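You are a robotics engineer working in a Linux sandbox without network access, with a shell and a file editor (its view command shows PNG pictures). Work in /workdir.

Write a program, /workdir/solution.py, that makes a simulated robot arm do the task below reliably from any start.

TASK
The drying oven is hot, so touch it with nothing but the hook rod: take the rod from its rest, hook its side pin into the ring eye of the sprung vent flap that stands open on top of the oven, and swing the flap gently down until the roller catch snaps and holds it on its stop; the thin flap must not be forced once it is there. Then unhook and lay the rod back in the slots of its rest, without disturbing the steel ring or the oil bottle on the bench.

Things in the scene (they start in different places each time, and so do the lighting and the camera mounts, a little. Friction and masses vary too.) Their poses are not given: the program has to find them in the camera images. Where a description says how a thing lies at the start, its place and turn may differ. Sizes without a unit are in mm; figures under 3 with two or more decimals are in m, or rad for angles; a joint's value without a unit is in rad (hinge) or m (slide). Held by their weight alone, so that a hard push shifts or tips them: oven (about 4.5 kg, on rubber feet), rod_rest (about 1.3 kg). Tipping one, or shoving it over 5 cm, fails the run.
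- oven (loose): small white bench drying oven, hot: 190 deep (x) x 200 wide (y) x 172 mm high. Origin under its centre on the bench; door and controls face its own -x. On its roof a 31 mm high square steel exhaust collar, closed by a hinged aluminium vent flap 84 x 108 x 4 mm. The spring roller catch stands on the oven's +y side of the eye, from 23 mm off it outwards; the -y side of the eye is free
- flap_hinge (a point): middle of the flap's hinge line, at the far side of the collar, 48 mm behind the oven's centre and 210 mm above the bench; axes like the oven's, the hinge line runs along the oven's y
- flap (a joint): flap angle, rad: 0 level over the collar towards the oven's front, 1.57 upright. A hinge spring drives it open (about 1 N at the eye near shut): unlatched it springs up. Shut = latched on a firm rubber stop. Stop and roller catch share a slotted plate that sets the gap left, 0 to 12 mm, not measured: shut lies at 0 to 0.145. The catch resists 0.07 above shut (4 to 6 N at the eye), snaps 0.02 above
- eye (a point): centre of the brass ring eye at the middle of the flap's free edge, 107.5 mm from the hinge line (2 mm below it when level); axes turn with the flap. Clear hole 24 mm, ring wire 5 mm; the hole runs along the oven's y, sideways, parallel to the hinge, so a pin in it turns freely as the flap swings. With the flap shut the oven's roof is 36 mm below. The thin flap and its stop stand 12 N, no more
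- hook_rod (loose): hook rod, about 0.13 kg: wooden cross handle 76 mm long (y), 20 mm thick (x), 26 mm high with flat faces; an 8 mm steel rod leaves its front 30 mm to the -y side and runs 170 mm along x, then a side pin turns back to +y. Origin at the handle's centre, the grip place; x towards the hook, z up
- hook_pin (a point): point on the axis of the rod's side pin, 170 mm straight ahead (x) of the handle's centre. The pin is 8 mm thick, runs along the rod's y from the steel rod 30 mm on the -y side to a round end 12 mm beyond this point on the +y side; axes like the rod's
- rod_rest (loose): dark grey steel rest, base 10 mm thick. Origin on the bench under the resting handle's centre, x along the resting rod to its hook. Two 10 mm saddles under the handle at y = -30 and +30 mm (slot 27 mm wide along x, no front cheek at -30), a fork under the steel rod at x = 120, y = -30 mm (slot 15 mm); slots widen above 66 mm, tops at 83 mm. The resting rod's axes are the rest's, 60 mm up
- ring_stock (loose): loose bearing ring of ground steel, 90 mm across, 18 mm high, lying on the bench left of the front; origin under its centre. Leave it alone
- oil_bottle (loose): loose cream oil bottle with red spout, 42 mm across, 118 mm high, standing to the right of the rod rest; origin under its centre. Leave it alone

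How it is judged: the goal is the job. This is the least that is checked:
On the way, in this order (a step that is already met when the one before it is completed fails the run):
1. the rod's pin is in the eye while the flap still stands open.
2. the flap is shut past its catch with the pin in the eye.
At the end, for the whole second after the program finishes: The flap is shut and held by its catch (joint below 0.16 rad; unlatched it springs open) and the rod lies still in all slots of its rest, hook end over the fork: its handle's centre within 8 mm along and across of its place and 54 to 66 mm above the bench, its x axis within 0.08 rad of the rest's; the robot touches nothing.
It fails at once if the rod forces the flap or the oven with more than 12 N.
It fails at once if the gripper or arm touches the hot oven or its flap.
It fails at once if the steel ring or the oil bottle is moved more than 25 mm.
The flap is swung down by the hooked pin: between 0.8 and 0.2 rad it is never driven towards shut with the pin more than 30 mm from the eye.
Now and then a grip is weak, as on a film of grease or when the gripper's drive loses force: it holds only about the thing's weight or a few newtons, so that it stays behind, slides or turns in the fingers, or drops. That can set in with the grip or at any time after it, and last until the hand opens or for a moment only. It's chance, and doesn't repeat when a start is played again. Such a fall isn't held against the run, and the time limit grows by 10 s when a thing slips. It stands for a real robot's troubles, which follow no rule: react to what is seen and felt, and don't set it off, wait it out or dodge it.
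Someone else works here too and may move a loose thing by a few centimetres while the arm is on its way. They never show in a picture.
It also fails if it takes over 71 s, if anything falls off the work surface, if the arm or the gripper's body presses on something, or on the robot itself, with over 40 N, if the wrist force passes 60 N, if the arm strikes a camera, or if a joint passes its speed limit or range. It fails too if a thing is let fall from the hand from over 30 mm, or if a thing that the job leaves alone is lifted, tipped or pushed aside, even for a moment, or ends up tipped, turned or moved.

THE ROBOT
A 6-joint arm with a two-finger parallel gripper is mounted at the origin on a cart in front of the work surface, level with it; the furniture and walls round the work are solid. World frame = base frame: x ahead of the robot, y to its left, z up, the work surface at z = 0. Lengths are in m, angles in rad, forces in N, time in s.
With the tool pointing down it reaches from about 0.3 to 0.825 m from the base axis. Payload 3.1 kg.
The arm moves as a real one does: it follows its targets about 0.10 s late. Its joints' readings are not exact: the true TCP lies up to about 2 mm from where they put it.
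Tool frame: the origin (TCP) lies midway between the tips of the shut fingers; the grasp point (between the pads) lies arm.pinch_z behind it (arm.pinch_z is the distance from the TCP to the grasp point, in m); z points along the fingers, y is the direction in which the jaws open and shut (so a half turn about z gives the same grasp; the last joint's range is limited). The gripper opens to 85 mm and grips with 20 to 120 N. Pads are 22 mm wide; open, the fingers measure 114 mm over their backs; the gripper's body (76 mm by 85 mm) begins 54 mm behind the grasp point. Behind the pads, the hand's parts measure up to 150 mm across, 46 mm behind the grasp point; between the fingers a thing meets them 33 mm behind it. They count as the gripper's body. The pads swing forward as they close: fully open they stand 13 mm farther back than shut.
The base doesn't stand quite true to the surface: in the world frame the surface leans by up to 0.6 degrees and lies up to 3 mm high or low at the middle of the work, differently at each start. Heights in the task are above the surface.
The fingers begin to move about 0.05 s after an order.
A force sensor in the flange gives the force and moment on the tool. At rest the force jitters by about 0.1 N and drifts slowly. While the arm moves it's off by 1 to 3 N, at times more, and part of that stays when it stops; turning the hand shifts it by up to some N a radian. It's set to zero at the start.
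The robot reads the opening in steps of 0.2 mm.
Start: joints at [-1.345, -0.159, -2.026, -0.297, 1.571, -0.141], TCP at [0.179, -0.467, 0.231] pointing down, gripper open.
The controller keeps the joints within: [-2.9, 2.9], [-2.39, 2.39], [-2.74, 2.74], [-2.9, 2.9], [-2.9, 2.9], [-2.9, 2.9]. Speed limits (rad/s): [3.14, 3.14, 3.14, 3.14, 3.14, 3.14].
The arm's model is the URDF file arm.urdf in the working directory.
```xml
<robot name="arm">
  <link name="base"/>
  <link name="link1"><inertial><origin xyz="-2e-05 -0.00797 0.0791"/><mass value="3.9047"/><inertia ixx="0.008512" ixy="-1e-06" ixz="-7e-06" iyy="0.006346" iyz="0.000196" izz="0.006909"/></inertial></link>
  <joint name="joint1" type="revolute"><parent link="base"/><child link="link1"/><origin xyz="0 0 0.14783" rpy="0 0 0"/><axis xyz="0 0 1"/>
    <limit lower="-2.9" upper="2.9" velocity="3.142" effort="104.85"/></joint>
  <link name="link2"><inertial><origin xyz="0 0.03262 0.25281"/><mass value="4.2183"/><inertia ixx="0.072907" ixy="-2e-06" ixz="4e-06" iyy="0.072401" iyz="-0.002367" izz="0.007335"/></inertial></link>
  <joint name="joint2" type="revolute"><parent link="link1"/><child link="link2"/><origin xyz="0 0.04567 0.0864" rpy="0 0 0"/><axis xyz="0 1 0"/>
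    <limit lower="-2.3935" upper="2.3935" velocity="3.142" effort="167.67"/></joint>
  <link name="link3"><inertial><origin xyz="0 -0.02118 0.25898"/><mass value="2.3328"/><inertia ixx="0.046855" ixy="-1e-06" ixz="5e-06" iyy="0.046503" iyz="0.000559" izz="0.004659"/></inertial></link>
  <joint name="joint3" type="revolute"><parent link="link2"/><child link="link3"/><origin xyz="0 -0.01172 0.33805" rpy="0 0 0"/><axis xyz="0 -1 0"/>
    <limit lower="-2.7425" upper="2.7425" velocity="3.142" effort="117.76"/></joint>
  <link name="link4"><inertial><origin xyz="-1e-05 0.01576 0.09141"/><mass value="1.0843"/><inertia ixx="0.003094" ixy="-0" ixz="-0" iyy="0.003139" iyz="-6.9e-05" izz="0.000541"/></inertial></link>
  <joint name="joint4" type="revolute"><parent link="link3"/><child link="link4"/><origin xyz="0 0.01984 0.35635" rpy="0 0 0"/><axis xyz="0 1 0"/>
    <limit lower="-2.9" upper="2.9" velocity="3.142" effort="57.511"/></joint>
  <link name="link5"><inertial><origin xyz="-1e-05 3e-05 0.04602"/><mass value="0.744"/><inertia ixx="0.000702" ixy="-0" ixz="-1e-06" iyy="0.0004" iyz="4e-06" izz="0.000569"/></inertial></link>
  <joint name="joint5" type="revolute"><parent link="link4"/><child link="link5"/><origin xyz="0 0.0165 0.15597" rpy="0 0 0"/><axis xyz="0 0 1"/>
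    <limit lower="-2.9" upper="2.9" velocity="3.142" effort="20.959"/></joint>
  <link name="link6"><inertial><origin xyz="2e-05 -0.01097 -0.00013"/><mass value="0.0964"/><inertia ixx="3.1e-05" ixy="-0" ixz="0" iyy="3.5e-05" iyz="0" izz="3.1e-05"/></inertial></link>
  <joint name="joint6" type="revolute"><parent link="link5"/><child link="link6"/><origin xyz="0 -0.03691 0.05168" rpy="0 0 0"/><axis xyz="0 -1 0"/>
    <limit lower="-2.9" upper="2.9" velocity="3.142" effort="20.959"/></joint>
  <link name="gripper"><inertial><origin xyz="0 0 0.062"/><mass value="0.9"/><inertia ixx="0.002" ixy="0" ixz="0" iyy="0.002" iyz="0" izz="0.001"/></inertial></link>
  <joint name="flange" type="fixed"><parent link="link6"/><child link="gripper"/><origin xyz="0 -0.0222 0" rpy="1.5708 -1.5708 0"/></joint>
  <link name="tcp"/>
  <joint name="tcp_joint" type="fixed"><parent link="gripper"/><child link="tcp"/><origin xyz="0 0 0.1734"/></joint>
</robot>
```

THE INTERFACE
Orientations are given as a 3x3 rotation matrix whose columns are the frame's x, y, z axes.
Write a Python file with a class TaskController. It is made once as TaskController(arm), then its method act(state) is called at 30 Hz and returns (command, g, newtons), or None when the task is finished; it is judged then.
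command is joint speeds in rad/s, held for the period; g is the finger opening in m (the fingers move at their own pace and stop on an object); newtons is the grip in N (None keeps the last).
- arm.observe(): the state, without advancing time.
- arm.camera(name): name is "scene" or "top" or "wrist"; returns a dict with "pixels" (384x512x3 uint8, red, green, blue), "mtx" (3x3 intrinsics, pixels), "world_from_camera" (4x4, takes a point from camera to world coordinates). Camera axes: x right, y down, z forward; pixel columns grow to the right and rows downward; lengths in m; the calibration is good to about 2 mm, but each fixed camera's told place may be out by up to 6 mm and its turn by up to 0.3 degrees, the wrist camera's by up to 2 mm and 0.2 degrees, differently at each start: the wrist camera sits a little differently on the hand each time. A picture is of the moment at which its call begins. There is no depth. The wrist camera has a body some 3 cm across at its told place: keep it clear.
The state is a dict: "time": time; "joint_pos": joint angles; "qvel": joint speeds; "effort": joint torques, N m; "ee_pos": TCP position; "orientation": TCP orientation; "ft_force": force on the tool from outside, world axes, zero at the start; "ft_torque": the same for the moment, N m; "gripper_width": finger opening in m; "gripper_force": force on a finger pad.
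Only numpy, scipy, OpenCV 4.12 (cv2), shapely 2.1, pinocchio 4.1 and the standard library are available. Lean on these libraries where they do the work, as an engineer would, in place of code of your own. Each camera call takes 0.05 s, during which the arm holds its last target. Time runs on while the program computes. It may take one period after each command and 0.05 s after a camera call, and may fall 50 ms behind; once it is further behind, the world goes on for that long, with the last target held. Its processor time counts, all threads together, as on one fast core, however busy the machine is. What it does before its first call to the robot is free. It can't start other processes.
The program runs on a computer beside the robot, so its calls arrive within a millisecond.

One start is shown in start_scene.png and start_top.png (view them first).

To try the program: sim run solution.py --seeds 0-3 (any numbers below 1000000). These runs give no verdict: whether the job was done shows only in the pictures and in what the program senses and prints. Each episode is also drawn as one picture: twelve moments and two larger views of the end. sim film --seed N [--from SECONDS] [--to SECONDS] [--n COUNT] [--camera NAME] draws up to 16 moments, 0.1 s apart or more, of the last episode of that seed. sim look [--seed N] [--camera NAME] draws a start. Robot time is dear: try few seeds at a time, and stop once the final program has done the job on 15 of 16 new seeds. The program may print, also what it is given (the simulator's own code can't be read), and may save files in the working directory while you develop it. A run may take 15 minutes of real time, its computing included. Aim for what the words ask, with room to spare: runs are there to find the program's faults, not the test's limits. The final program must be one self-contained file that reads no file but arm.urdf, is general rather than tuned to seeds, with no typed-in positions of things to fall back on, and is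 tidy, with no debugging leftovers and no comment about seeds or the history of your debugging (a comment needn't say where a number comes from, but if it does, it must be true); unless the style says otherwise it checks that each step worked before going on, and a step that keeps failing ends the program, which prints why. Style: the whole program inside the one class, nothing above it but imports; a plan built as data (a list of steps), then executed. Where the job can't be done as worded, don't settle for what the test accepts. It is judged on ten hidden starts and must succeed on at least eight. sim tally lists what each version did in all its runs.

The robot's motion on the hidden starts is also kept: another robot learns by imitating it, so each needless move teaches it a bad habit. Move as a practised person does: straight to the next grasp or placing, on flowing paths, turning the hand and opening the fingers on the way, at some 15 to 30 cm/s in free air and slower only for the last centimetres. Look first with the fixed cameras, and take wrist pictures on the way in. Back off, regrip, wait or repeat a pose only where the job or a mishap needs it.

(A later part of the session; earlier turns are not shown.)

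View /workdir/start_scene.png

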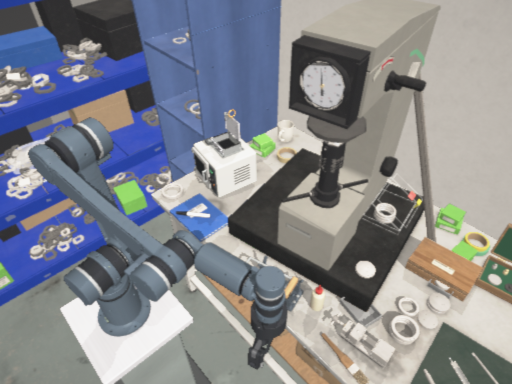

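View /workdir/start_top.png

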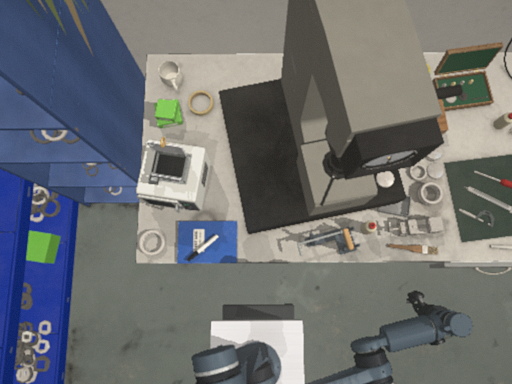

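```bash
cd /workdir/dev; cat > t13.py <<'E'
from m import *
import sys
C,view=ctl()
for k in map(int,sys.argv[1:]):
    r=R(k);f=[f for f in r['fits'] if f[2]=='oven_model' and f[1]=='carry'][-1];O=C.frame(f[5]);ih=[f for f in r['fits'] if f[2]=='rod_model' and f[1]=='carry'][-1][5]
    import pinocchio as pin
    t0=[t for t,n in r['steps'] if n=='unhook'][0];print(k)
    for st,cur,lead,q,t in r['ticks']:
        if t0-.65<st['time']<t0+1.3:
            C.state=st;P=lambda h:(O.actInv((h*C.frame(ih)).act(C.PIN))-C.HINGE)*1e3
            w=C.wrench();print('%.2f %s'%(st['time'],cur),P(C.hand()).round(1),P(pin.SE3(lead)).round(1),w[:3].round(1),w[3:].round(2))
E
python3 t13.py 2 6
```

View /workdir/pics/film_25_2.png

```text
2
10.63 latch [-108.1    4.6   12.4] [-107.     3.    10.5] [-0.2 -0.6 -1.1] [ 0.27 -0.14  0.05]
10.67 latch [-108.1    4.6   11.4] [-107.1    3.     9.9] [ 0.3  0.  -0.5] [ 0.27 -0.12  0.05]
10.70 latch [-108.1    4.5   10.5] [-107.1    3.     9.3] [ 0.6  0.5 -0.1] [ 0.26 -0.12  0.04]
10.73 latch [-108.1    4.5    9.7] [-107.2    3.     8.7] [-0.2  0.  -0.2] [ 0.28 -0.12  0.05]
10.77 latch [-108.1    4.4    9. ] [-107.2    3.     8.1] [ 0.1 -0.6 -0.1] [ 0.27 -0.12  0.05]
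10.80 latch [-107.9    4.1    8.5] [-107.3    3.     7.5] [-0.3 -0.5  1. ] [ 0.24 -0.25  0.05]
10.83 latch [-107.6    3.9    8.2] [-107.3    3.     7. ] [-0.3 -1.   1.1] [ 0.22 -0.32  0.06]
10.87 latch [-107.3    3.6    7.9] [-107.3    3.     6.4] [-0.4 -0.8  1.3] [ 0.2  -0.38  0.07]
10.90 latch [-107.1    3.4    7.7] [-107.3    3.     6. ] [-0.4 -0.4  2.3] [ 0.21 -0.41  0.07]
10.93 latch [-106.7    3.     7.5] [-107.4    3.     5.6] [-0.8 -0.6  1.9] [ 0.2  -0.41  0.07]
10.97 latch [-106.4    2.6    7.4] [-107.4    3.     5.3] [-1.  -0.1  2.1] [ 0.2  -0.4   0.07]
11.00 latch [-106.1    2.4    7.3] [-107.4    3.     4.9] [ 0.4 -1.5  2.2] [ 0.07 -0.62  0.1 ]
11.03 latch [-106.2    2.4    6.9] [-107.4    3.     4.5] [ 0.2 -1.   2.9] [ 0.12 -0.72  0.05]
11.07 latch [-106.1    2.4    6.6] [-107.4    3.     4.3] [-0.6 -1.1  3.9] [ 0.07 -0.75  0.04]
11.10 latch [-106.2    2.4    6.3] [-107.4    3.     4. ] [-0.1 -0.5  4. ] [ 0.07 -0.82  0.05]
11.13 latch [-106.3    2.3    5.6] [-107.5    3.     3.7] [ 0.7 -0.5  3. ] [ 0.11 -0.7   0.07]
11.17 latch [-106.9    2.2    4.2] [-107.4    3.     4.8] [-0.  -0.4  1.5] [ 0.2  -0.38  0.06]
11.20 latch [-107.6    2.     2.3] [-107.4    3.     4.8] [ 0.5 -0.9  0.4] [ 0.19 -0.17  0.04]
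11.23 latch [-108.6    2.3    0.6] [-107.4    3.     4.8] [-1.6 -0.6  0. ] [ 0.2  -0.36 -0.01]
11.27 unhook [-108.4    2.4    1.2] [-107.2    3.     6.8] [ 0.2 -1.3  0.4] [ 0.18 -0.17  0.  ]
11.30 unhook [-108.5    2.6    1.3] [-107.1    3.     8.8] [-0.3 -0.2  1.5] [ 0.24 -0.17  0.01]
11.33 unhook [-108.5    2.5    0.9] [-106.9    3.    10.8] [-0.3 -0.5  0.5] [ 0.25 -0.41  0.12]
11.37 unhook [-108.5    2.5    1. ] [-106.7    3.    12.9] [ 0.2 -1.1  0.6] [ 0.25 -0.26  0.07]
11.40 unhook [-108.5    2.5    1.1] [-106.7    3.    12.9] [-0.1 -0.5  0.7] [ 0.27 -0.18  0.03]
11.43 unhook [-108.4    2.4    1.1] [-106.7    3.    12.9] [-0.4 -0.2  0.4] [ 0.27 -0.21  0.08]
11.47 unhook [-108.2    2.2    1.2] [-106.7    3.    12.9] [-0.4 -1.  -0.4] [ 0.27 -0.09  0.04]
11.50 unhook [-108.2    1.8    1.3] [-106.7    3.    12.9] [-0.3 -1.1 -0.1] [ 0.29 -0.13  0.06]
11.53 unhook [-108.2    1.5    1.2] [-106.7    3.    12.9] [ 0.  -0.7 -1.1] [ 0.28 -0.18  0.06]
11.57 unhook [-108.2    1.3    1.7] [-106.7    3.    12.9] [-0.6 -1.  -2.3] [0.29 0.04 0.01]
11.60 unhook [-108.1    1.2    3. ] [-106.7    1.1   12.9] [-0.9 -0.8 -2.4] [0.28 0.05 0.01]
11.63 unhook [-107.6    1.5    5.3] [-106.7   -0.9   12.9] [-0.9 -0.3 -2.5] [0.29 0.06 0.01]
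11.67 unhook [-107.     1.8    8. ] [-106.7   -2.8   12.9] [-0.1 -0.9 -1.9] [0.28 0.03 0.02]
11.70 unhook [-106.4    2.1   10.5] [-106.7   -4.7   12.9] [-0.3 -0.7 -1.1] [0.28 0.02 0.03]
11.73 unhook [-106.1    2.4   12.5] [-106.7   -6.7   12.9] [-0.2 -0.2 -0.9] [0.29 0.03 0.02]
11.77 unhook [-106.     2.4   13.9] [-106.7   -8.6   12.9] [-0.1 -0.2 -0.5] [0.28 0.03 0.02]
11.80 unhook [-106.1    2.2   14.8] [-106.7  -10.5   12.9] [-0.5 -0.5 -0.9] [0.27 0.05 0.01]
11.83 unhook [-106.2    2.3   15.6] [-106.7  -12.5   12.9] [-0.1 -0.9 -1.7] [0.3  0.07 0.01]
11.87 unhook [-106.1    2.5   17. ] [-106.7  -14.4   12.9] [ 0.1 -0.6 -1.9] [0.3  0.06 0.01]
11.90 unhook [-105.9    2.5   18.7] [-106.7  -16.3   12.9] [-0.4 -0.5 -1.9] [0.37 0.26 0.01]
11.93 unhook [-105.8    2.    19.9] [-106.7  -18.3   12.9] [-0.1  0.4 -0.2] [0.35 0.08 0.02]
11.97 unhook [-106.1    0.6   20.3] [-106.7  -20.2   12.9] [-0.1  0.3  0.2] [0.28 0.03 0.01]
12.00 unhook [-106.8   -1.1   19.4] [-106.7  -22.1   12.9] [ 0.1 -0.6 -0.2] [0.29 0.05 0.01]
12.03 unhook [-107.5   -3.    18.2] [-106.7  -24.1   12.9] [ 0.6 -0.7 -0.5] [ 0.26 -0.15  0.06]
12.07 unhook [-108.1   -5.3   16.9] [-106.7  -26.    12.9] [-0.3  0.9 -0.6] [ 0.36 -0.08  0.04]
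12.10 unhook [-108.1   -8.3   15.6] [-108.4  -26.3   17. ] [-0.7  0.2 -1. ] [ 0.28 -0.09  0.04]
12.13 unhook [-107.7  -11.5   14.7] [-110.1  -26.7   21.2] [ 0.4 -0.2 -1.7] [ 0.22 -0.12  0.02]
12.17 unhook [-107.5  -14.4   13.8] [-111.7  -27.    25.4] [ 0.   0.3 -2.2] [0.25 0.03 0.01]
12.20 unhook [-107.4  -17.    13. ] [-113.4  -27.3   29.5] [ 0.  -1.  -1.3] [0.28 0.04 0.01]
12.23 unhook [-107.3  -19.5   12.6] [-115.1  -27.7   33.7] [ 0.8 -0.8 -1.4] [0.3  0.07 0.  ]
12.27 unhook [-107.1  -21.8   12.8] [-116.7  -28.    37.9] [ 0.2 -1.3 -1.8] [0.27 0.04 0.  ]
12.30 unhook [-106.8  -23.7   13.9] [-118.4  -28.3   42. ] [-0.2 -0.6 -2. ] [ 0.28  0.07 -0.  ]
12.33 unhook [-106.4  -25.2   16.1] [-120.1  -28.7   46.2] [ 0.6 -0.3 -2. ] [0.31 0.02 0.02]
12.37 unhook [-106.4  -27.    18.8] [-121.7  -29.    50.4] [-0.2  0.6 -1.1] [ 0.31 -0.02  0.01]
12.40 unhook [-107.3  -29.3   20.7] [-123.4  -29.3   54.5] [ 0.1  0.  -0.1] [ 0.27 -0.01  0.03]
12.43 unhook [-108.8  -31.9   21.5] [-125.1  -29.7   58.7] [-0.3 -0.8 -1.5] [0.27 0.02 0.02]
12.47 unhook [-110.5  -34.1   22.6] [-126.7  -30.    62.9] [-0.5 -1.9 -3. ] [0.28 0.06 0.  ]
12.50 bring back [-111.8  -35.6   25.4] [-124.6  -32.    62.1] [ 0.9 -2.9 -3.3] [0.22 0.02 0.01]
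6
10.74 latch [-107.4    3.2    7. ] [-107.3    3.     6.1] [ 0.7 -1.1 -0.8] [ 0.19 -0.15  0.07]
10.78 latch [-107.3    2.9    6.6] [-107.4    3.     5.6] [ 1.  -1.5 -0.9] [ 0.18 -0.16  0.07]
10.81 latch [-107.2    2.6    6.1] [-107.4    3.     5. ] [ 0.8 -1.3 -0.8] [ 0.18 -0.17  0.05]
10.84 latch [-107.1    2.4    5.7] [-107.4    3.     4.4] [ 1.3 -1.1 -0.1] [ 0.16 -0.28  0.05]
10.88 latch [-106.9    2.3    5.5] [-107.4    3.     3.9] [ 1.2 -1.6  0.5] [ 0.13 -0.34  0.05]
10.91 latch [-106.8    2.2    5.3] [-107.5    3.     3.5] [ 0.8 -1.6  1. ] [ 0.11 -0.4   0.08]
10.94 latch [-106.7    2.1    5. ] [-107.5    3.     3.1] [ 0.9 -1.3  1.4] [ 0.11 -0.48  0.1 ]
10.97 latch [-106.6    2.     4.8] [-107.5    3.     2.7] [ 0.9 -1.2  1.4] [ 0.12 -0.53  0.11]
11.01 latch [-106.4    1.7    4.8] [-107.5    3.     2.3] [ 1.1 -0.4  1.4] [ 0.13 -0.53  0.11]
11.04 latch [-106.1    1.3    4.7] [-107.5    3.     2. ] [ 1.  -0.8  2.3] [ 0.14 -0.53  0.11]
11.07 latch [-106.     0.9    4.4] [-107.5    3.     1.7] [ 1.5 -0.6  1.7] [ 0.15 -0.72  0.15]
11.11 latch [-106.     0.8    4.2] [-107.5    3.     1.4] [ 2.1 -1.2  2.5] [ 0.09 -0.79  0.17]
11.14 latch [-106.     0.8    4. ] [-107.5    3.     1.1] [ 2.8 -1.1  2.7] [ 0.07 -0.93  0.15]
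11.18 latch [-106.     0.9    3.8] [-107.5    3.     0.9] [ 2.9 -1.7  3.4] [ 0.   -1.06  0.14]
11.21 latch [-106.1    1.     3.4] [-107.5    3.     0.6] [ 3.8 -1.6  3.5] [-0.04 -1.13  0.12]
11.24 latch [-106.3    0.9    2.6] [-107.5    3.     0.4] [ 2.9 -1.6  2.6] [ 0.04 -0.85  0.13]
11.28 latch [-107.     1.1    0.9] [-107.5    3.     1.5] [ 2.1 -2.3  1.1] [ 0.06 -0.47  0.06]
11.31 latch [-108.2    1.8   -1.6] [-107.5    3.     1.5] [ 2.  -2.2 -1.6] [ 0.11 -0.32  0.05]
11.34 latch [-108.4    2.    -2.1] [-107.5    3.     1.5] [ 1.6 -1.3  0.3] [ 0.08 -0.47  0.04]
11.38 unhook [-108.3    2.3   -1.6] [-107.4    3.     3.5] [ 1.4 -2.2  0.2] [ 0.06 -0.24  0.01]
11.41 unhook [-108.3    2.4   -1.8] [-107.3    3.     5.5] [ 1.7 -1.2  0.7] [ 0.1  -0.49  0.07]
11.44 unhook [-108.3    2.3   -2. ] [-107.2    3.     7.5] [ 1.3 -1.5  0.3] [ 0.09 -0.47  0.06]
11.47 unhook [-108.2    2.4   -1.8] [-107.1    3.     9.5] [ 1.  -1.4  0.4] [ 0.1  -0.31  0.03]
11.51 unhook [-108.3    2.4   -1.8] [-107.1    3.     9.5] [ 1.3 -1.5  0.5] [ 0.07 -0.41  0.01]
11.54 unhook [-108.3    2.4   -1.9] [-107.1    3.     9.5] [ 1.3 -1.5  0.6] [ 0.07 -0.4   0.02]
11.57 unhook [-108.2    2.5   -1.8] [-107.1    3.     9.5] [ 1.7 -1.8  0.1] [ 0.09 -0.32  0.01]
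11.61 unhook [-108.3    2.3   -1.9] [-107.1    3.     9.5] [ 2.3 -0.6  0.7] [ 0.15 -0.58  0.14]
11.64 unhook [-108.4    2.1   -1.9] [-107.1    3.     9.5] [ 2.4 -1.5 -0.2] [ 0.12 -0.5   0.09]
11.68 unhook [-108.7    2.1   -1.4] [-107.1    3.     9.5] [ 2.4 -2.7 -1.3] [ 0.09 -0.28  0.05]
11.71 unhook [-109.1    2.9   -0.7] [-107.1    0.9    9.5] [ 0.8  0.8 -1.9] [ 0.45  0.13 -0.01]
11.74 unhook [-109.     3.4    1.3] [-107.1   -1.1    9.5] [ 1.3 -1.4 -1.9] [ 0.19 -0.02  0.02]
11.78 unhook [-108.7    3.8    3.7] [-107.1   -3.2    9.5] [ 1.5 -1.6 -1.4] [ 0.2  -0.02  0.02]
11.81 unhook [-108.2    4.2    6.1] [-107.1   -5.3    9.5] [ 1.1 -1.6 -0.8] [ 0.19 -0.02  0.04]
11.84 unhook [-107.8    4.4    8.2] [-107.1   -7.4    9.5] [ 1.9 -1.4 -1.7] [ 0.19 -0.04  0.02]
11.88 unhook [-107.6    4.4    9.7] [-107.1   -9.4    9.5] [ 1.1 -1.2 -1.5] [ 0.19 -0.03  0.03]
11.91 unhook [-107.5    4.2   10.8] [-107.1  -11.5    9.5] [ 1.1 -1.6 -1.8] [ 0.19 -0.02  0.03]
11.94 unhook [-107.5    4.3   11.6] [-107.1  -13.6    9.5] [ 0.6 -1.7 -2.4] [ 0.19 -0.02  0.02]
11.97 unhook [-107.4    4.5   13.1] [-107.1  -15.6    9.5] [ 0.3 -1.5 -2.3] [ 0.21 -0.01  0.01]
12.01 unhook [-107.3    4.6   14.8] [-107.1  -17.7    9.5] [ 0.6 -1.1 -3.2] [ 0.32  0.23 -0.02]
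12.04 unhook [-107.2    4.4   16. ] [-107.1  -19.8    9.5] [ 1.4 -0.3 -1.5] [ 0.28 -0.    0.06]
12.07 unhook [-107.6    3.4   16.5] [-107.1  -21.9    9.5] [ 0.8 -1.5 -0.9] [ 0.18 -0.03  0.02]
12.11 unhook [-108.4    2.    15.8] [-107.1  -23.9    9.5] [-0.4  0.7 -1.2] [0.35 0.07 0.01]
12.14 unhook [-108.4   -1.6   14.6] [-107.1  -26.     9.5] [ 0.6 -0.9 -1.3] [ 0.22 -0.14  0.05]
12.18 unhook [-107.8   -5.9   13.7] [-108.8  -26.3   13.7] [ 2.2 -1.  -0.7] [ 0.18 -0.25  0.08]
12.21 unhook [-107.3   -9.8   12.9] [-110.4  -26.7   17.8] [ 1.2 -1.  -0.3] [ 0.18 -0.17  0.03]
12.24 unhook [-107.   -13.5   11.9] [-112.1  -27.    22. ] [ 1.5 -2.  -1.7] [ 0.17 -0.03  0.01]
12.28 unhook [-106.9  -16.8   10.8] [-113.8  -27.3   26.2] [ 1.6 -1.8 -1.7] [ 0.19 -0.02  0.02]
12.31 unhook [-106.8  -19.9   10.1] [-115.4  -27.7   30.3] [ 1.1 -1.  -1.3] [ 0.21 -0.    0.01]
12.34 unhook [-106.7  -22.8   10.1] [-117.1  -28.    34.5] [ 2.1 -2.  -1.7] [0.19 0.   0.02]
12.38 unhook [-106.5  -25.3   11. ] [-118.8  -28.3   38.7] [ 1.2 -1.2 -2.5] [0.2  0.01 0.02]
12.41 unhook [-106.1  -27.5   13.2] [-120.4  -28.7   42.8] [ 1.2 -0.7 -2.1] [ 0.24 -0.07  0.02]
12.44 unhook [-106.1  -29.7   15.9] [-122.1  -29.    47. ] [ 2.3 -1.  -1.2] [ 0.22 -0.07  0.02]
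12.47 unhook [-106.8  -32.2   18.1] [-123.8  -29.3   51.2] [ 2.3 -2.1 -1.4] [ 0.11 -0.11  0.03]
12.51 unhook [-109.1  -33.1   19.4] [-125.4  -29.7   55.3] [ 3.1 -2.3 -1.7] [ 0.07 -0.16  0.04]
12.54 unhook [-112.2  -32.9   20.3] [-127.1  -30.    59.5] [ 0.6 -1.6 -2.6] [ 0.26  0.04 -0.01]
12.57 bring back [-114.7  -32.6   22.5] [-126.1  -32.9   58.6] [ 0.5 -1.1 -3.4] [0.27 0.02 0.  ]
12.66 bring back [-118.   -30.5   33.2] [-125.3  -35.9   57.8] [ 1.1 -1.8  0.4] [ 0.14 -0.06  0.03]
```

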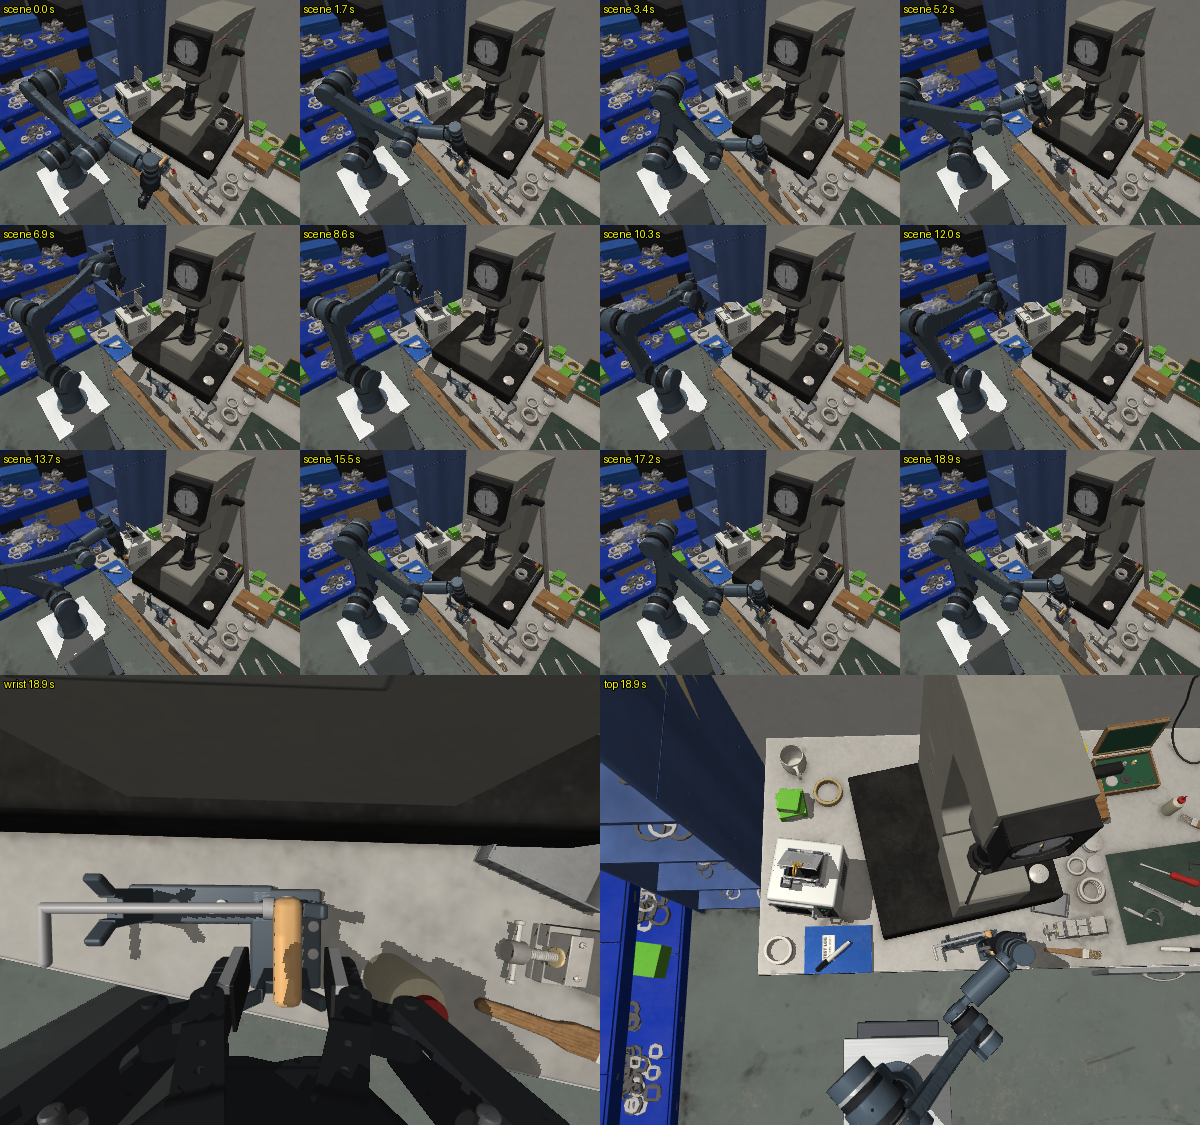

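```bash
cd /workdir; python3 - <<'E'
s=open('solution.py').read()
b=s.index('    # ------------------------------------------------------------------ edge models')
head='''from collections import Counter, deque
from types import SimpleNamespace

import cv2
import numpy as np
import pinocchio as pin
from scipy.spatial.transform import Rotation


class TaskController:
    """Shuts the oven's vent flap with the hook rod and lays the rod back in its rest.

    Things are found by fitting edge models to the pictures. A thing's pose is the vector
    (x, y, z, roll, pitch, yaw, flap angle). The "hand" frame is the frame of a rod that is
    held exactly as intended; `in_hand` is where the rod is seen to sit in that frame.
    """

    DT = 1 / 30
    START_JOINTS = np.array([-1.345, -0.159, -2.026, -0.297, 1.571, -0.141])
    GREY, WARM, BLUE = 0, 1, 2                    # image channels: brightness, wood or brass, the rest's steel

    HINGE = np.array([0.048, 0.0, 0.210])         # in the oven's frame
    EYE = np.array([-0.1075, 0.0, -0.002])        # in the flap's frame
    PIN = np.array([0.170, 0.0, 0.0])             # in the rod's frame
    SHANK_Y = -0.030                              # the steel rod's place along the handle
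    REST_HEIGHT = 0.060
    SLOW_FROM = 0.25                              # angle of the pin at which the catch is still out of reach

    LEAN = np.radians(15)                         # about the jaw axis: keeps the wrist camera off the furniture
    OPEN = 0.038
    GRIP_FORCE = 100.0
    FAST, NEAR, SLOW, CREEP = 0.27, 0.14, 0.05, 0.018
    TRIES = 4

    # How far each value of a pose may be off before a fit; 0 holds it fixed.
    SEATED = np.array([0.02, 0.02, 0.003, 0, 0, 0.2, 0])
    FALLEN = np.array([0.02, 0.02, 0.015, 0.1, 0.1, 0.2, 0])
    STANDING = np.array([0.02, 0.02, 0, 0, 0, 0.2, 0])
    OVEN = np.array([0.02, 0.02, 0.003, 0, 0, 0.2, 0.2])
    HELD = np.array([0.002, 0.01, 0.005, 0.03, 0.005, 0.02, 0])
    SLIPPED = np.array([0.002, 0.01, 0.01, 0.2, 0.1, 0.03, 0])

    class Trouble(Exception):
        """A failed check. Its arguments: what is wrong, and the step to go on with (None: stop)."""

    def __init__(self, arm):
        cv2.setNumThreads(1)
        self.arm = arm
        self.robot = pin.buildModelFromUrdf("arm.urdf")
        self.robot_data = self.robot.createData()
        self.tcp = self.robot.getFrameId("tcp")
        axes = pin.rpy.rpyToMatrix(-self.LEAN, 0, 0) @ np.array([[0, -1, 0], [-1, 0, 0], [0, 0, -1.0]])
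        self.tcp_in_hand = pin.SE3(axes, np.array([0, -0.001, 0.003]) + axes[:, 2] * arm.pinch_z)
        self.build_models()

        self.joints = self.START_JOINTS.copy()
        self.home = self.lead = self.hand_at(self.joints)
        self.smoothing = np.hanning(13)[1:-1] / np.hanning(13).sum()
        self.trail = deque([self.lead] * len(self.smoothing), len(self.smoothing))
        self.targets = deque([self.lead] * 3, 3)
        self.opening = self.OPEN

        self.state = self.rod = self.rest = self.oven = self.if_slipping = None
        self.in_hand = np.zeros(7)
        self.seated = True
        self.holding = self.slipped = self.latched = False

        self.plan = [
            # name         action           next step     next step if the grip slips
            ("survey",     self.survey,     "reach",      None),
            ("reach",      self.reach,      "grip",       None),
            ("grip",       self.grip,       "lift",       None),
            ("lift",       self.lift,       "carry",      "bring back"),
            ("carry",      self.carry,      "hook",       "bring back"),
            ("hook",       self.hook,       "swing",      "unhook"),
            ("swing",      self.swing,      "latch",      "unhook"),
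            ("latch",      self.latch,      "unhook",     "unhook"),
            ("unhook",     self.unhook,     "bring back", None),
            ("bring back", self.bring_back, "lay",        None),
            ("lay",        self.lay,        "let go",     None),
            ("let go",     self.let_go,     None,         None),
            ("find rod",   self.find_again, "reach",      None),
        ]
        self.job = self.execute()

    # ------------------------------------------------------------------ execution

    def act(self, state):
        self.state = state
        try:
            next(self.job)
        except StopIteration:
            return None
        self.trail.append(self.lead)
        self.targets.append(self.smoothed())
        speeds = (self.solve_joints(self.targets[-1], self.joints) - self.joints) / self.DT
        speeds /= max(1.0, np.abs(speeds).max() / 2.2)
        self.joints = self.joints + speeds * self.DT
        return speeds, self.opening, self.GRIP_FORCE

    def execute(self):
        """Work through the plan. A step may name another next step, or raise Trouble."""
        steps, failures, name = {step[0]: step[1:] for step in self.plan}, Counter(), self.plan[0][0]
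        while name:
            action, following, self.if_slipping = steps[name]
            try:
                name = (yield from action()) or following
            except self.Trouble as trouble:
                why, resume = trouble.args
                failures[name] += 1
                if resume is None or failures[name] >= self.TRIES:
                    print(f"Giving up at '{name}': {why}.")
                    self.holding = False
                    yield from self.wait(0.5)
                    return
                print(f"{self.state['time']:.1f} s, '{name}': {why}; going on with '{resume}'.")
                name = resume
        print("Done: the flap is latched and the rod lies in its rest.")

    def tick(self):
        """Let one period pass, and watch the grip."""
        yield
        if self.holding and self.state["gripper_width"] < 0.012:
            raise self.Trouble("the rod has slipped out of the fingers", "find rod")
        if self.holding and self.state["gripper_force"] < 0.5 * self.GRIP_FORCE:
            self.note_slip("the grip has gone weak")

    def note_slip(self, why):
        known, self.slipped = self.slipped, True
        if not known and self.if_slipping:
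            raise self.Trouble(why, self.if_slipping)

    # ------------------------------------------------------------------ steps

    def survey(self):
        """Find the rod and the oven with the fixed cameras."""
        views = [self.look("top"), self.look("scene")]
        self.rod = self.find_rod(views[:1], [self.REST_HEIGHT], self.SEATED)
        self.oven = self.find_oven(views)
        if self.rod is None or self.oven is None:
            yield from self.wait(0.3)
            raise self.Trouble("the rod or the oven is not to be seen", "survey")

    def reach(self):
        """Fly to the handle, correcting the aim with the wrist camera on the way down."""
        if not self.reachable(self.over_handle(0.11), self.over_handle(0)):
            raise self.Trouble("the rod lies where the hand cannot take it", None)
        if self.apart(self.lead, self.over_handle(0)) > 0.03:
            yield from self.move(self.over_handle(0.11), self.FAST)
            yield from self.move(self.over_handle(0.075), self.NEAR)
            self.see_rod(self.look("wrist"))
        for _ in range(3):
            aim = self.over_handle(0.04)
            yield from self.move(aim, self.NEAR)
            view = self.look("wrist")
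            self.see_rod(view)
            if self.apart(aim, self.over_handle(0)) < 0.008:
                break
            yield from self.move(self.over_handle(0.065), self.NEAR)
        if self.seated:
            self.rest = self.rod - [0, 0, self.REST_HEIGHT, 0, 0, 0, 0]
            self.see_rest(view, "find rod")
        yield from self.move(self.over_handle(0.025), 0.1)
        touched = yield from self.move(self.over_handle(0), self.SLOW, limit=8, settle=0.3)
        if touched and self.over_handle(0).actInv(self.hand().translation)[2] > 0.008:
            raise self.Trouble("the fingers met something above the handle", "find rod")

    def grip(self):
        self.opening = 0.0
        yield from self.wait(0.33)
        if not 0.015 < self.state["gripper_width"] < 0.024:
            raise self.Trouble("the fingers did not close on the handle", "find rod")
        self.holding, self.slipped = True, False
        self.in_hand = self.vector(self.hand().inverse() * self.frame(self.rod)) * [0, 1, 1, 1, 0, 0, 0]

    def lift(self):
        """Raise the rod clear of the slots and see that it has come along."""
        gripped = self.hand()
        yield from self.move(self.shift(0, 0, 0.025) * self.lead, 0.1)
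        yield from self.move(self.shift(0, 0, max(0.06, 0.15 - self.lead.translation[2])) * self.lead, self.NEAR)
        self.see_grip(self.look("wrist"), tolerance=0.008 if self.seated else np.inf)
        if self.seated:
            self.rest[2] = gripped.act(self.in_hand[:3])[2] - self.REST_HEIGHT
        return "bring back" if self.latched else None

    def carry(self):
        """Bring the pin above and beside the eye, from where the wrist camera sees the whole flap."""
        for _ in range(3):
            goal = self.hooked(self.oven[6], side=-0.058, up=0.08, ahead=0.012)
            if self.apart(self.lead, goal) > 0.15:
                yield from self.move(self.between(self.lead, goal), self.FAST)
            yield from self.move(goal, self.FAST, settle=0.27)
            view = self.look("wrist")
            self.see_grip(view)
            oven = self.track(self.oven_model, self.oven, [view, self.look("top")], self.OVEN, 0.5)
            if oven is None:
                oven = self.track(self.oven_model, self.oven, [self.look("top"), self.look("scene")], self.OVEN, 0.42)
                self.oven = self.oven if oven is None else oven
                continue
            moved, self.oven = self.apart(self.flap_frame(oven), self.flap_frame(self.oven)), oven
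            if moved < 0.022:
                return
        raise self.Trouble("the oven's flap is not to be made out", "carry")

    def hook(self):
        """Come down beside the eye and slide the pin through it."""
        angle = self.oven[6]
        yield from self.move(self.hooked(angle, side=-0.03, up=0.014), self.NEAR)
        yield from self.move(self.hooked(angle, side=-0.026), self.SLOW, settle=0.1)
        if (yield from self.move(self.hooked(angle), 0.045, limit=4, settle=0.13)):
            raise self.Trouble("the pin met the ring", "unhook")

    def swing(self):
        """Lead the eye along its arc to just above the catch; the flap's spring must be felt on the pin."""
        start, unloaded, loads = self.oven[6], self.wrench(), []
        count = max(int((start - self.SLOW_FROM) / 0.036), 1)
        for done, angle in enumerate(np.linspace(start, self.SLOW_FROM, count + 1)[1:], 1):
            self.lead = self.hooked(angle)
            yield from self.tick()
            if self.strain(unloaded) > 6.5:
                self.halt()
                raise self.Trouble("the flap resists", "unhook")
            loads.append((unloaded - self.wrench())[4] / self.PIN[0])
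            if done == 20 and np.mean(loads[-6:]) < 0.3 and self.flap_angle() > start - 0.15:
                raise self.Trouble("the flap does not follow the pin", "unhook")

    def latch(self):
        """Creep down until the catch's resistance gives way, and stop there."""
        angle, per_speed, forces = self.SLOW_FROM, self.DT / abs(self.EYE[0]), []
        for _ in range(14):
            angle -= self.CREEP * per_speed
            self.lead = self.hooked(angle)
            yield from self.tick()
            forces.append(self.wrench()[2])
        angle += len(self.trail) // 2 * self.CREEP * per_speed        # the smoothing is bypassed from here on
        sprung, peak = np.median(forces[-5:]), 0
        while angle > -0.14:
            angle -= per_speed * np.interp(peak, (1, 3, 6), (self.CREEP, 0.01, 0.005))
            self.jump(self.hooked(angle))
            yield from self.tick()
            push = self.wrench()[2] - sprung
            peak = max(peak, push)
            if push > 7.0:
                self.jump(self.hooked(angle + 0.015))
                break
            if peak > 2.8 and push < peak - 1.8:
                break
        # The catch lets go at a light pull, so the pin is eased only to the lower half of the eye.
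        lowest = np.inf
        for _ in range(4):
            yield from self.tick()
            lowest = min(lowest, self.hand().translation[2])
        self.lead = self.shift(0, 0, lowest + 0.004 - self.lead.translation[2]) * self.lead

    def unhook(self):
        """Draw the pin out sideways, move clear, and see whether the flap stays shut."""
        yield from self.wait(0.15)
        self.see_grip(self.look("wrist"))
        rod = self.lead * self.frame(self.in_hand)
        depth = self.frame(self.oven).actInv(rod.act(self.PIN))[1]
        yield from self.move(self.shift(*rod.rotation[:, 1] * -max(depth + 0.027, 0)) * self.lead, self.SLOW, settle=0.1)
        yield from self.move(self.shift(*self.frame(self.oven).rotation @ [-0.02, -0.008, 0.05]) * self.lead, self.NEAR)
        self.latched = self.flap_angle() < 0.3
        if not self.latched and not self.slipped:
            yield from self.wait(0.8)
            self.oven[6] = self.flap_angle()
            raise self.Trouble("the flap is still open", "carry")

    def bring_back(self):
        """Carry the rod over its rest, and see there how the rest stands and how the rod is held."""
        if self.apart(self.lead, self.laid(0)) < 0.03 and self.lead.translation[2] < self.laid(0.09).translation[2]:
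            self.see_grip(self.look("wrist"))
            return
        if self.lead.translation[2] < self.laid(0.05).translation[2]:
            yield from self.move(self.shift(0, 0, self.laid(0.08).translation[2] - self.lead.translation[2]) * self.lead, self.NEAR)
        if self.apart(self.lead, self.laid(0)) > 0.3:
            yield from self.move(self.between(self.laid(0.11), self.lead), self.FAST)
        yield from self.move(self.laid(0.11), self.FAST)
        for _ in range(3):
            aim = self.laid(0.06)
            yield from self.move(aim, self.NEAR)
            view = self.look("wrist")
            self.see_grip(view)
            self.see_rest(view, "bring back")
            if self.apart(aim, self.laid(0)) < 0.012:
                break
            yield from self.move(self.laid(0.09), self.NEAR)

    def lay(self):
        """Lower the rod into the slots until the rest takes its weight."""
        if self.lead.translation[2] > self.laid(0.04).translation[2]:
            yield from self.move(self.laid(0.035), 0.1)
        touched = yield from self.move(self.laid(0.003), 0.04, limit=7, settle=0.13)
        if not touched:
            yield from self.move(self.laid(-0.004), 0.012, limit=2.5, settle=0.2)
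        if self.hand().translation[2] > self.laid(0.006).translation[2] and not self.slipped:
            yield from self.move(self.laid(0.1), self.NEAR)
            raise self.Trouble("the rod caught on the rest", "bring back")

    def let_go(self):
        """Open, rise, and see that the rod lies in all its slots."""
        self.opening, self.holding = self.OPEN, False
        self.rod, self.seated = self.rest + [0, 0, self.REST_HEIGHT, 0, 0, 0, 0], True
        yield from self.wait(0.17)
        yield from self.move(self.shift(0, 0, 0.07) * self.lead, self.NEAR, settle=0.3)
        self.see_rod(self.look("wrist"))
        if not self.in_slots(self.rod):
            raise self.Trouble("the rod is not in its slots", "find rod")
        if not self.latched:
            self.oven[6] = self.flap_angle()
            return "reach"

    def find_again(self):
        """Find the rod after a mishap: in its rest under the hand, or else wherever it has come to lie."""
        self.opening, self.holding = self.OPEN, False
        yield from self.move(self.shift(0, 0, max(0.14 - self.lead.translation[2], 0)) * self.lead, self.NEAR, settle=0.5)
        seat = self.rod if self.rest is None else self.rest + [0, 0, self.REST_HEIGHT, 0, 0, 0, 0]
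        rod = None
        if self.apart(self.lead, self.frame(seat)) < 0.1:
            rod = self.track(self.rod_model, seat, [self.look("wrist")], self.SEATED, 0.62)
        for attempt in range(2):
            if rod is None:
                if attempt:
                    yield from self.move(self.shift(0, 0, 0.15) * self.frame(seat), self.FAST)
                    yield from self.move(self.home, self.FAST)
                yield from self.wait(0.5)
                rod = self.find_rod([self.look("top"), self.look("scene")], [0.015, 0.045, 0.08], self.FALLEN)
        if rod is None:
            raise self.Trouble("the rod is not to be found lying right side up", None)
        self.seated = self.rest is None or self.in_slots(rod, 2.0)
        self.rod = np.r_[rod[:2], seat[2], 0, 0, rod[5:]] if self.seated else rod
        if not self.latched:
            self.oven[6] = self.flap_angle()
            self.latched = self.oven[6] < 0.3

    # ------------------------------------------------------------------ poses

    @staticmethod
    def shift(x, y, z):
        return pin.SE3(np.eye(3), np.array([x, y, z], float))

    @staticmethod
    def frame(pose):
        return pin.SE3(pin.rpy.rpyToMatrix(*pose[3:6]), np.array(pose[:3], float))

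    @staticmethod
    def vector(frame):
        return np.r_[frame.translation, pin.rpy.matrixToRpy(frame.rotation), 0]

    @staticmethod
    def apart(a, b):
        """Distance between two frames along the bench."""
        return np.linalg.norm((a.translation - b.translation)[:2])

    def flap_frame(self, pose):
        return self.frame(pose) * pin.SE3(pin.rpy.rpyToMatrix(0, pose[6], 0), self.HINGE)

    def in_slots(self, rod, allowance=1.0):
        off = self.vector(self.frame(self.rest).inverse() * self.frame(rod)) - [0, 0, self.REST_HEIGHT, 0, 0, 0, 0]
        return (np.abs(off[:6]) < allowance * np.array([0.006, 0.006, 0.008, 0.1, 0.1, 0.065])).all()

    def over_handle(self, height):
        """Hand pose this high over the grip. A rod outside its rest is taken higher, to spare the finger tips."""
        return self.shift(0, 0, height + (0 if self.seated else 0.009)) * self.frame(self.rod * [1, 1, 1, 0, 1, 1, 0])

    def hooked(self, angle, side=0.003, up=0.0, ahead=0.0):
        """Hand pose that holds the rod level with its pin at the eye of a flap at this angle."""
        eye = self.HINGE + pin.rpy.rpyToMatrix(0, angle, 0) @ self.EYE
        return self.frame(self.oven) * self.shift(*(eye - self.PIN + [ahead, side, up])) * self.frame(self.in_hand).inverse()

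    def laid(self, height):
        """Hand pose that holds the rod this high over its slots.

        The fingers fit between the saddles only nearly upright, so a rod that has turned far in them
        goes in askew about its shank and settles when it is let go.
        """
        askew = self.in_hand[3] - np.clip(self.in_hand[3], -0.05, 0.12)
        shank = self.frame(self.rest) * self.frame([0, self.SHANK_Y, self.REST_HEIGHT + height, askew, 0, 0])
        return shank * self.shift(0, -self.SHANK_Y, 0) * self.frame(self.in_hand).inverse()

    @staticmethod
    def between(low, high):
        """Way point between the rest and the oven: height is gained before the hook turns out over the bench."""
        turn = pin.log3(high.rotation @ low.rotation.T)
        return pin.SE3(pin.exp3(0.4 * turn) @ low.rotation,
                       low.translation + np.array([0.1, 0.5, 0.75]) * (high.translation - low.translation))

    # ------------------------------------------------------------------ motion

    @staticmethod
    def line(start, goal, count):
        way, turn = goal.translation - start.translation, pin.log3(goal.rotation @ start.rotation.T)
        return [pin.SE3(pin.exp3(share * turn) @ start.rotation, start.translation + share * way)
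                for share in np.arange(1, count + 1) / count]

    def move(self, goal, speed, limit=np.inf, settle=0.0):
        """Lead the hand straight to a pose; the smoothing rounds the corners between moves.

        Stops, and returns True, if the force on the hand changes by more than the limit.
        """
        seconds = max(np.linalg.norm(goal.translation - self.lead.translation) / speed,
                      np.linalg.norm(pin.log3(goal.rotation @ self.lead.rotation.T)))
        before = self.wrench()
        for self.lead in self.line(self.lead, goal, max(1, round(seconds / self.DT))) + [goal] * round(settle / self.DT):
            yield from self.tick()
            if self.strain(before) > limit:
                self.halt()
                return True
        return False

    def wait(self, seconds):
        for _ in range(round(seconds / self.DT)):
            yield from self.tick()

    def jump(self, pose):
        """Set the target directly, dropping the motion that is still in the smoothing."""
        self.lead = pose
        self.trail.extend([pose] * len(self.trail))

    def halt(self):
        """Stop about where the arm is, which lags behind its targets."""
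        self.jump(self.targets[0])

    def smoothed(self):
        turn = Rotation.from_matrix([pose.rotation for pose in self.trail]).mean(self.smoothing)
        return pin.SE3(turn.as_matrix(), self.smoothing @ np.array([pose.translation for pose in self.trail]))

    def hand_at(self, joints):
        pin.framesForwardKinematics(self.robot, self.robot_data, joints)
        return self.robot_data.oMf[self.tcp] * self.tcp_in_hand.inverse()

    def solve_joints(self, hand, joints):
        low, high = self.robot.lowerPositionLimit + 0.02, self.robot.upperPositionLimit - 0.02
        for _ in range(4):
            error = pin.log6((self.hand_at(joints) * self.tcp_in_hand).actInv(hand * self.tcp_in_hand)).vector
            jac = pin.computeFrameJacobian(self.robot, self.robot_data, joints, self.tcp)
            joints = np.clip(joints + np.linalg.solve(jac.T @ jac + 1e-5 * np.eye(6), jac.T @ error), low, high)
        return joints

    def reachable(self, *goals):
        joints = self.joints
        for start, goal in zip((self.lead, *goals), goals):
            for pose in self.line(start, goal, 10):
                joints = self.solve_joints(pose, joints)
        return np.abs(pin.log6(self.hand_at(joints).actInv(goals[-1])).vector).max() < 0.005

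    def hand(self, state=None):
        state = state or self.state
        return pin.SE3(state["orientation"], state["ee_pos"]) * self.tcp_in_hand.inverse()

    def wrench(self):
        """Force and moment on the tool, in the hand's axes."""
        axes = self.hand().rotation
        return np.r_[self.state["ft_force"] @ axes, self.state["ft_torque"] @ axes]

    def strain(self, before):
        return np.linalg.norm((self.wrench() - before)[:3])

    # ------------------------------------------------------------------ finding things

    def find_rod(self, views, heights, spread):
        found = []
        for height in heights:
            for point in self.warm_spots(views[0], height + 0.01, 40, 300):
                starts = [np.r_[point[:2], height, 0, 0, yaw, 0] for yaw in np.arange(-np.pi, np.pi, 0.07)]
                found += self.search(self.rod_model, starts, views[0], 0.003, 0.003)
        return self.best_fit(self.rod_model, found, views, spread, 0.6)

    def find_oven(self, views):
        found, upright = [], np.array([0, 0, 0, 0, 0, 0, 1.6])
        eye = self.flap_frame(upright).act(self.EYE)
        for point in self.warm_spots(views[0], eye[2], 8, 70):
            u, v = self.project(views[1], point).astype(int)
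            if views[1].planes[self.WARM][max(v - 7, 0):v + 8, max(u - 7, 0):u + 8].max(initial=0) > 15:
                starts = [np.r_[point - pin.rpy.rpyToMatrix(0, 0, yaw) @ eye, 0, 0, yaw, upright[6]]
                          for yaw in np.arange(-np.pi, np.pi, 0.1)]
                found += self.search(self.oven_model, starts, views[0], 0.012, 0.003)
        rough = self.best_fit(self.oven_model, found, views, self.OVEN, 0.3)
        if rough is None:
            return None
        # The eye is found for certain; the body's place under it depends on how far the flap stands open.
        seen, found = self.flap_frame(rough).act(self.EYE), []
        for angle in np.arange(1.3, 2.0, 0.06):
            start = np.r_[rough[:6], angle]
            start[:2] += (seen - self.flap_frame(start).act(self.EYE))[:2]
            found += self.search(self.oven_model, [start], views[0], 0.002, 0.002)
        return self.best_fit(self.oven_model, found, views, self.OVEN, 0.42)

    def warm_spots(self, view, height, smallest, largest):
        """Centres, taken at this height, of the wood or brass coloured patches within the arm's reach."""
        warm = view.planes[self.WARM]
        ground = cv2.morphologyEx(np.maximum(warm, 0), cv2.MORPH_OPEN, np.ones((15, 15), np.uint8))
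        _, _, stats, centres = cv2.connectedComponentsWithStats((warm - ground > 32).astype(np.uint8))
        for area, centre in zip(stats[1:, cv2.CC_STAT_AREA], centres[1:]):
            ray = view.pose.rotation @ np.linalg.solve(view.mtx, [*centre, 1])
            point = view.pose.translation + ray * (height - view.pose.translation[2]) / ray[2]
            if smallest <= area <= largest and point[0] > 0 and 0.3 < np.hypot(*point[:2]) < 0.9:
                yield point

    def track(self, model, pose, views, spread, enough):
        """Find a thing near its known pose; if it is not there, it has been moved: search further round."""
        found = []
        for rise in np.unique(np.array([-1.3, 0, 1.3]) * spread[2]):
            starts = [pose + [0, 0, rise, 0, 0, turn, 0] for turn in (-0.025, 0, 0.025)]
            found += sorted(self.search(model, starts, views[0], 0.015, 0.002), key=lambda f: f[0])[-1:]
        fitted = self.best_fit(model, found, views, spread, enough + 0.1)
        if fitted is not None:
            return fitted
        starts = [pose + [0, 0, 0, 0, 0, turn, 0] for turn in np.arange(-0.32, 0.33, 0.04)]
        return self.best_fit(model, found + self.search(model, starts, views[0], 0.06, 0.004), views, spread, enough)

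    def see_rod(self, view):
        rod = self.track(self.rod_model, self.rod, [view], self.SEATED if self.seated else self.FALLEN, 0.58)
        if rod is None:
            raise self.Trouble("the rod is not where it was", "find rod")
        self.rod = rod

    def see_rest(self, view, otherwise):
        rest = self.track(self.rest_model, self.rest, [view], self.STANDING, 0.45)
        if rest is None:
            raise self.Trouble("the rest is not where it was", otherwise)
        self.rest = rest

    def see_grip(self, view, tolerance=0.004):
        """Measure how the rod sits in the hand, and hide it in the view from later fits."""
        local = SimpleNamespace(**{**vars(view), "pose": view.hand.inverse() * view.pose})
        before = self.in_hand
        pose, quality = self.fit(self.rod_model, before, [local], self.HELD, (6, 4, 3, 2, 2))
        if quality < 0.7:
            starts = [np.array([0, 0, drop, roll, pitch, 0, 0]) for drop in np.arange(-0.024, 0.02, 0.006)
                      for roll in (-0.3, 0, 0.3, 0.6, 0.9) for pitch in (0, 0.2)]
            found = self.search(self.rod_model, starts, local, (0.001, 0.03), 0.002)
            other = self.best_fit(self.rod_model, found, [local], self.SLIPPED, max(quality + 0.08, 0.45))
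            if other is not None:
                pose = other
            elif quality < 0.45:
                return self.note_slip("the rod is not to be made out in the hand")
        self.in_hand = pose
        for corners in self.rod_blocks:
            uv = self.project(local, self.place(pose, corners, np.zeros(len(corners), bool)))
            cv2.fillConvexPoly(view.hidden, cv2.convexHull(uv.clip(-2000, 2000).astype(np.int32)), 1)
        if (np.abs(pose - before)[:6] * [1, 1, 1, 0.035, 0.1, 0.1]).max() > tolerance:
            self.note_slip("the rod has moved in the fingers")

    def flap_angle(self):
        """The flap's angle, to about 0.1 rad, from the scene camera."""
        starts = [np.r_[self.oven[:6], angle] for angle in np.arange(0.07, 1.9, 0.1)]
        found = self.search(self.oven_model, starts, self.look("scene"), 0.012, 0.004)
        return max(found, key=lambda f: f[0])[1][6]

'''
s=head+s[b:]
def rep(a,b):
    global s
    assert a in s,a
    s=s.replace(a,b)
rep("""        ticks = np.arange(-span, span + step / 2, step)
        offsets = np.array(np.meshgrid(ticks, ticks, [0.0]))""","""        ticks = [np.arange(-half, half + step / 2, step) for half in np.broadcast_to(span, 2)]
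        offsets = np.array(np.meshgrid(*ticks, [0.0]))""")
rep("(-37, -23), (-4, 4)","(-35.5, -24.5), (-2, 2)")
rep("(-40, -60, 172)","(-41, -60.5, 172)")
rep("210), 3, 5, sign","210), 2.5, 5, sign")
rep("reaches, prior=None):","reaches):")
rep("(pose.copy() if prior is None else prior)","pose.copy()")
open('solution.py','w').write(s)
E
cat > dev/sum.py <<'E'
from m import *
import sys
C,view=ctl()
for k in map(int,sys.argv[1:]):
    r=R(k);print('run',k,' '.join('%s@%.1f'%(n,t) for t,n in r['steps']))
    best={}
    for f in r['fits']:
        key=(f[3],f[2],np.linalg.norm(f[5][:3])<.1)
        if key not in best or f[6]>best[key][0][6]: best[key]=(f,best.get(key,(0,0))[1]+1)
        else: best[key]=(best[key][0],best[key][1]+1)
    for f,n in best.values(): print('  %5.2f %-10s %-4s'%(f[0],f[1],f[2][:4]),(f[5]*1e3).round(1),round(f[6],2),n)
E
sed -i 's/C.find_rod(vs)/C.find_rod(vs[:1],[.06],C.SEATED)/; s/C.ON_BENCH/C.SEATED/g; s/C.OVEN_SPREAD/C.OVEN/g; s/C.LEVEL/C.STANDING/g' dev/t*.py
cd dev; python3 t6.py | cut -c1-150; cd ..; bash dev/go.sh 2-9 | grep -v drawn
```

```text
0 [ 0.4165 -0.1909  0.0605  0.      0.      1.832   0.    ] 0.93 [ 0.6392  0.246   0.0017  0.      0.     -0.0259  1.7218] 0.64 0.36 0.28 [-0.1675  0.
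1 [ 0.4232 -0.2577  0.0596  0.      0.      1.6755  0.    ] 0.86 [ 0.6351  0.2346 -0.0032  0.      0.     -0.0613  1.569 ] 0.67 0.23 0.65 [-0.12   -0.
2 [ 0.4287 -0.2898  0.0596  0.      0.      1.7867  0.    ] 0.83 [ 0.6343  0.2508  0.0018  0.      0.     -0.1488  1.6739] 0.6 0.3 0.42 [-0.0885  0.03
3 [ 0.4097 -0.3368  0.0597  0.      0.      1.6902  0.    ] 0.91 [0.6145 0.2581 0.0011 0.     0.     0.1177 1.4764] 0.74 0.44 0.35 [-0.0809 -0.0145]
4 [ 0.4045 -0.3061  0.0597  0.      0.      1.7642  0.    ] 0.93 [ 0.6293  0.2245  0.0002  0.      0.     -0.0374  1.6746] 0.68 0.4 0.56 [-0.0887  0.0
5 [ 0.4213 -0.3171  0.0597  0.      0.      1.8527  0.    ] 0.83 [0.6382 0.306  0.0018 0.     0.     0.0799 1.4792] 0.64 0.48 0.56 [-0.0961  0.0186]
6 [ 0.4249 -0.3075  0.0601  0.      0.      1.6972  0.    ] 0.89 [ 0.6442  0.2498  0.0022  0.      0.     -0.0311  1.7918] 0.61 0.24 0.31 [-0.0892 -0.
7 [ 0.4055 -0.1623  0.0599  0.      0.      1.752   0.    ] 0.86 [ 0.6383  0.2963  0.0026  0.      0.     -0.172   1.5457] 0.76 0.26 0.27 [-0.236   0.
8 [ 0.4097 -0.2178  0.0606  0.      0.      1.7517  0.    ] 0.91 [0.6209 0.2751 0.0006 0.     0.     0.166  1.7222] 0.68 0.27 0.78 [-0.1691 -0.0078]
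9 [ 0.4191 -0.2097  0.0601  0.      0.      1.8467  0.    ] 0.86 [ 0.6206  0.3164  0.0002  0.      0.     -0.041   1.6273] 0.65 0.23 0.68 [-0.1577  0.
10 [ 0.4086 -0.2758  0.0601  0.      0.      1.7828  0.    ] 0.88 [ 0.6156  0.248  -0.0008  0.      0.     -0.0373  1.5082] 0.63 0.37 0.41 [-0.1235  0
11 [ 0.429  -0.2647  0.0601  0.      0.      1.7442  0.    ] 0.91 [0.6368 0.2633 0.0012 0.     0.     0.1946 1.698 ] 0.7 0.28 0.4 [-0.1018  0.0467]
12 [ 0.4149 -0.3437  0.0601  0.      0.      1.8223  0.    ] 0.9 [ 0.6307  0.2859  0.0026  0.      0.     -0.1171  1.551 ] 0.67 0.38 0.64 [-0.084  -0.
13 [ 0.4307 -0.2942  0.0604  0.      0.      1.8474  0.    ] 0.95 [ 0.6708  0.247   0.0017  0.      0.     -0.1931  1.5017] 0.72 0.38 0.43 [-0.1065  0
14 [ 0.4136 -0.1941  0.06    0.      0.      1.7767  0.    ] 0.87 [0.6627 0.2358 0.0005 0.     0.     0.0001 1.6408] 0.64 0.35 0.41 [-0.2055  0.0157]
15 [ 0.4305 -0.3323  0.0595  0.      0.      1.8477  0.    ] 0.85 [ 0.6191  0.2877  0.0034  0.      0.     -0.2477  1.6455] 0.66 0.45 0.62 [-0.0776 -0
seed 2: ran (19.82 s, 0.23 s of it while the program computed)
  peaks (forces smoothed over 0.04 s; joint_speed as a share of its limit): {'wrist_N': 4.05, 'joint_speed': 0.53}
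  printed:
    /workdir/data/run10.pkl
    Done: the flap is latched and the rod lies in its rest.
seed 3: ran (19.47 s, 0.25 s of it while the program computed)
  peaks (forces smoothed over 0.04 s; joint_speed as a share of its limit): {'wrist_N': 3.81, 'joint_speed': 0.56}
  printed:
    /workdir/data/run7.pkl
    Done: the flap is latched and the rod lies in its rest.
seed 4: ran (19.92 s, 0.43 s of it while the program computed)
  peaks (forces smoothed over 0.04 s; joint_speed as a share of its limit): {'wrist_N': 3.65, 'joint_speed': 0.53}
  printed:
    /workdir/data/run8.pkl
    Done: the flap is latched and the rod lies in its rest.
seed 5: ran (20.05 s, 0.37 s of it while the program computed)
  peaks (forces smoothed over 0.04 s; joint_speed as a share of its limit): {'wrist_N': 4.09, 'joint_speed': 0.57}
  printed:
    /workdir/data/run9.pkl
    Done: the flap is latched and the rod lies in its rest.
seed 6: ran (19.46 s, 0.14 s of it while the program computed)
  peaks (forces smoothed over 0.04 s; joint_speed as a share of its limit): {'wrist_N': 3.58, 'joint_speed': 0.56}
  printed:
    /workdir/data/run11.pkl
    Done: the flap is latched and the rod lies in its rest.
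seed 7: ran (19.1 s, 0.15 s of it while the program computed)
  peaks (forces smoothed over 0.04 s; joint_speed as a share of its limit): {'wrist_N': 4.12, 'joint_speed': 0.52}
  printed:
    /workdir/data/run12.pkl
    Done: the flap is latched and the rod lies in its rest.
seed 8: ran (23.15 s, 1.53 s of it while the program computed)
  peaks (forces smoothed over 0.04 s; joint_speed as a share of its limit): {'wrist_N': 3.63, 'joint_speed': 0.54}
  printed:
    /workdir/data/run13.pkl
    8.7 s, 'carry': the oven's flap is not to be made out; going on with 'carry'.
    Done: the flap is latched and the rod lies in its rest.
seed 9: ran (19.18 s, 0.3 s of it while the program computed)
  peaks (forces smoothed over 0.04 s; joint_speed as a share of its limit): {'wrist_N': 3.84, 'joint_speed': 0.54}
  printed:
    /workdir/data/run14.pkl
    Done: the flap is latched and the rod lies in its rest.
8 run
```

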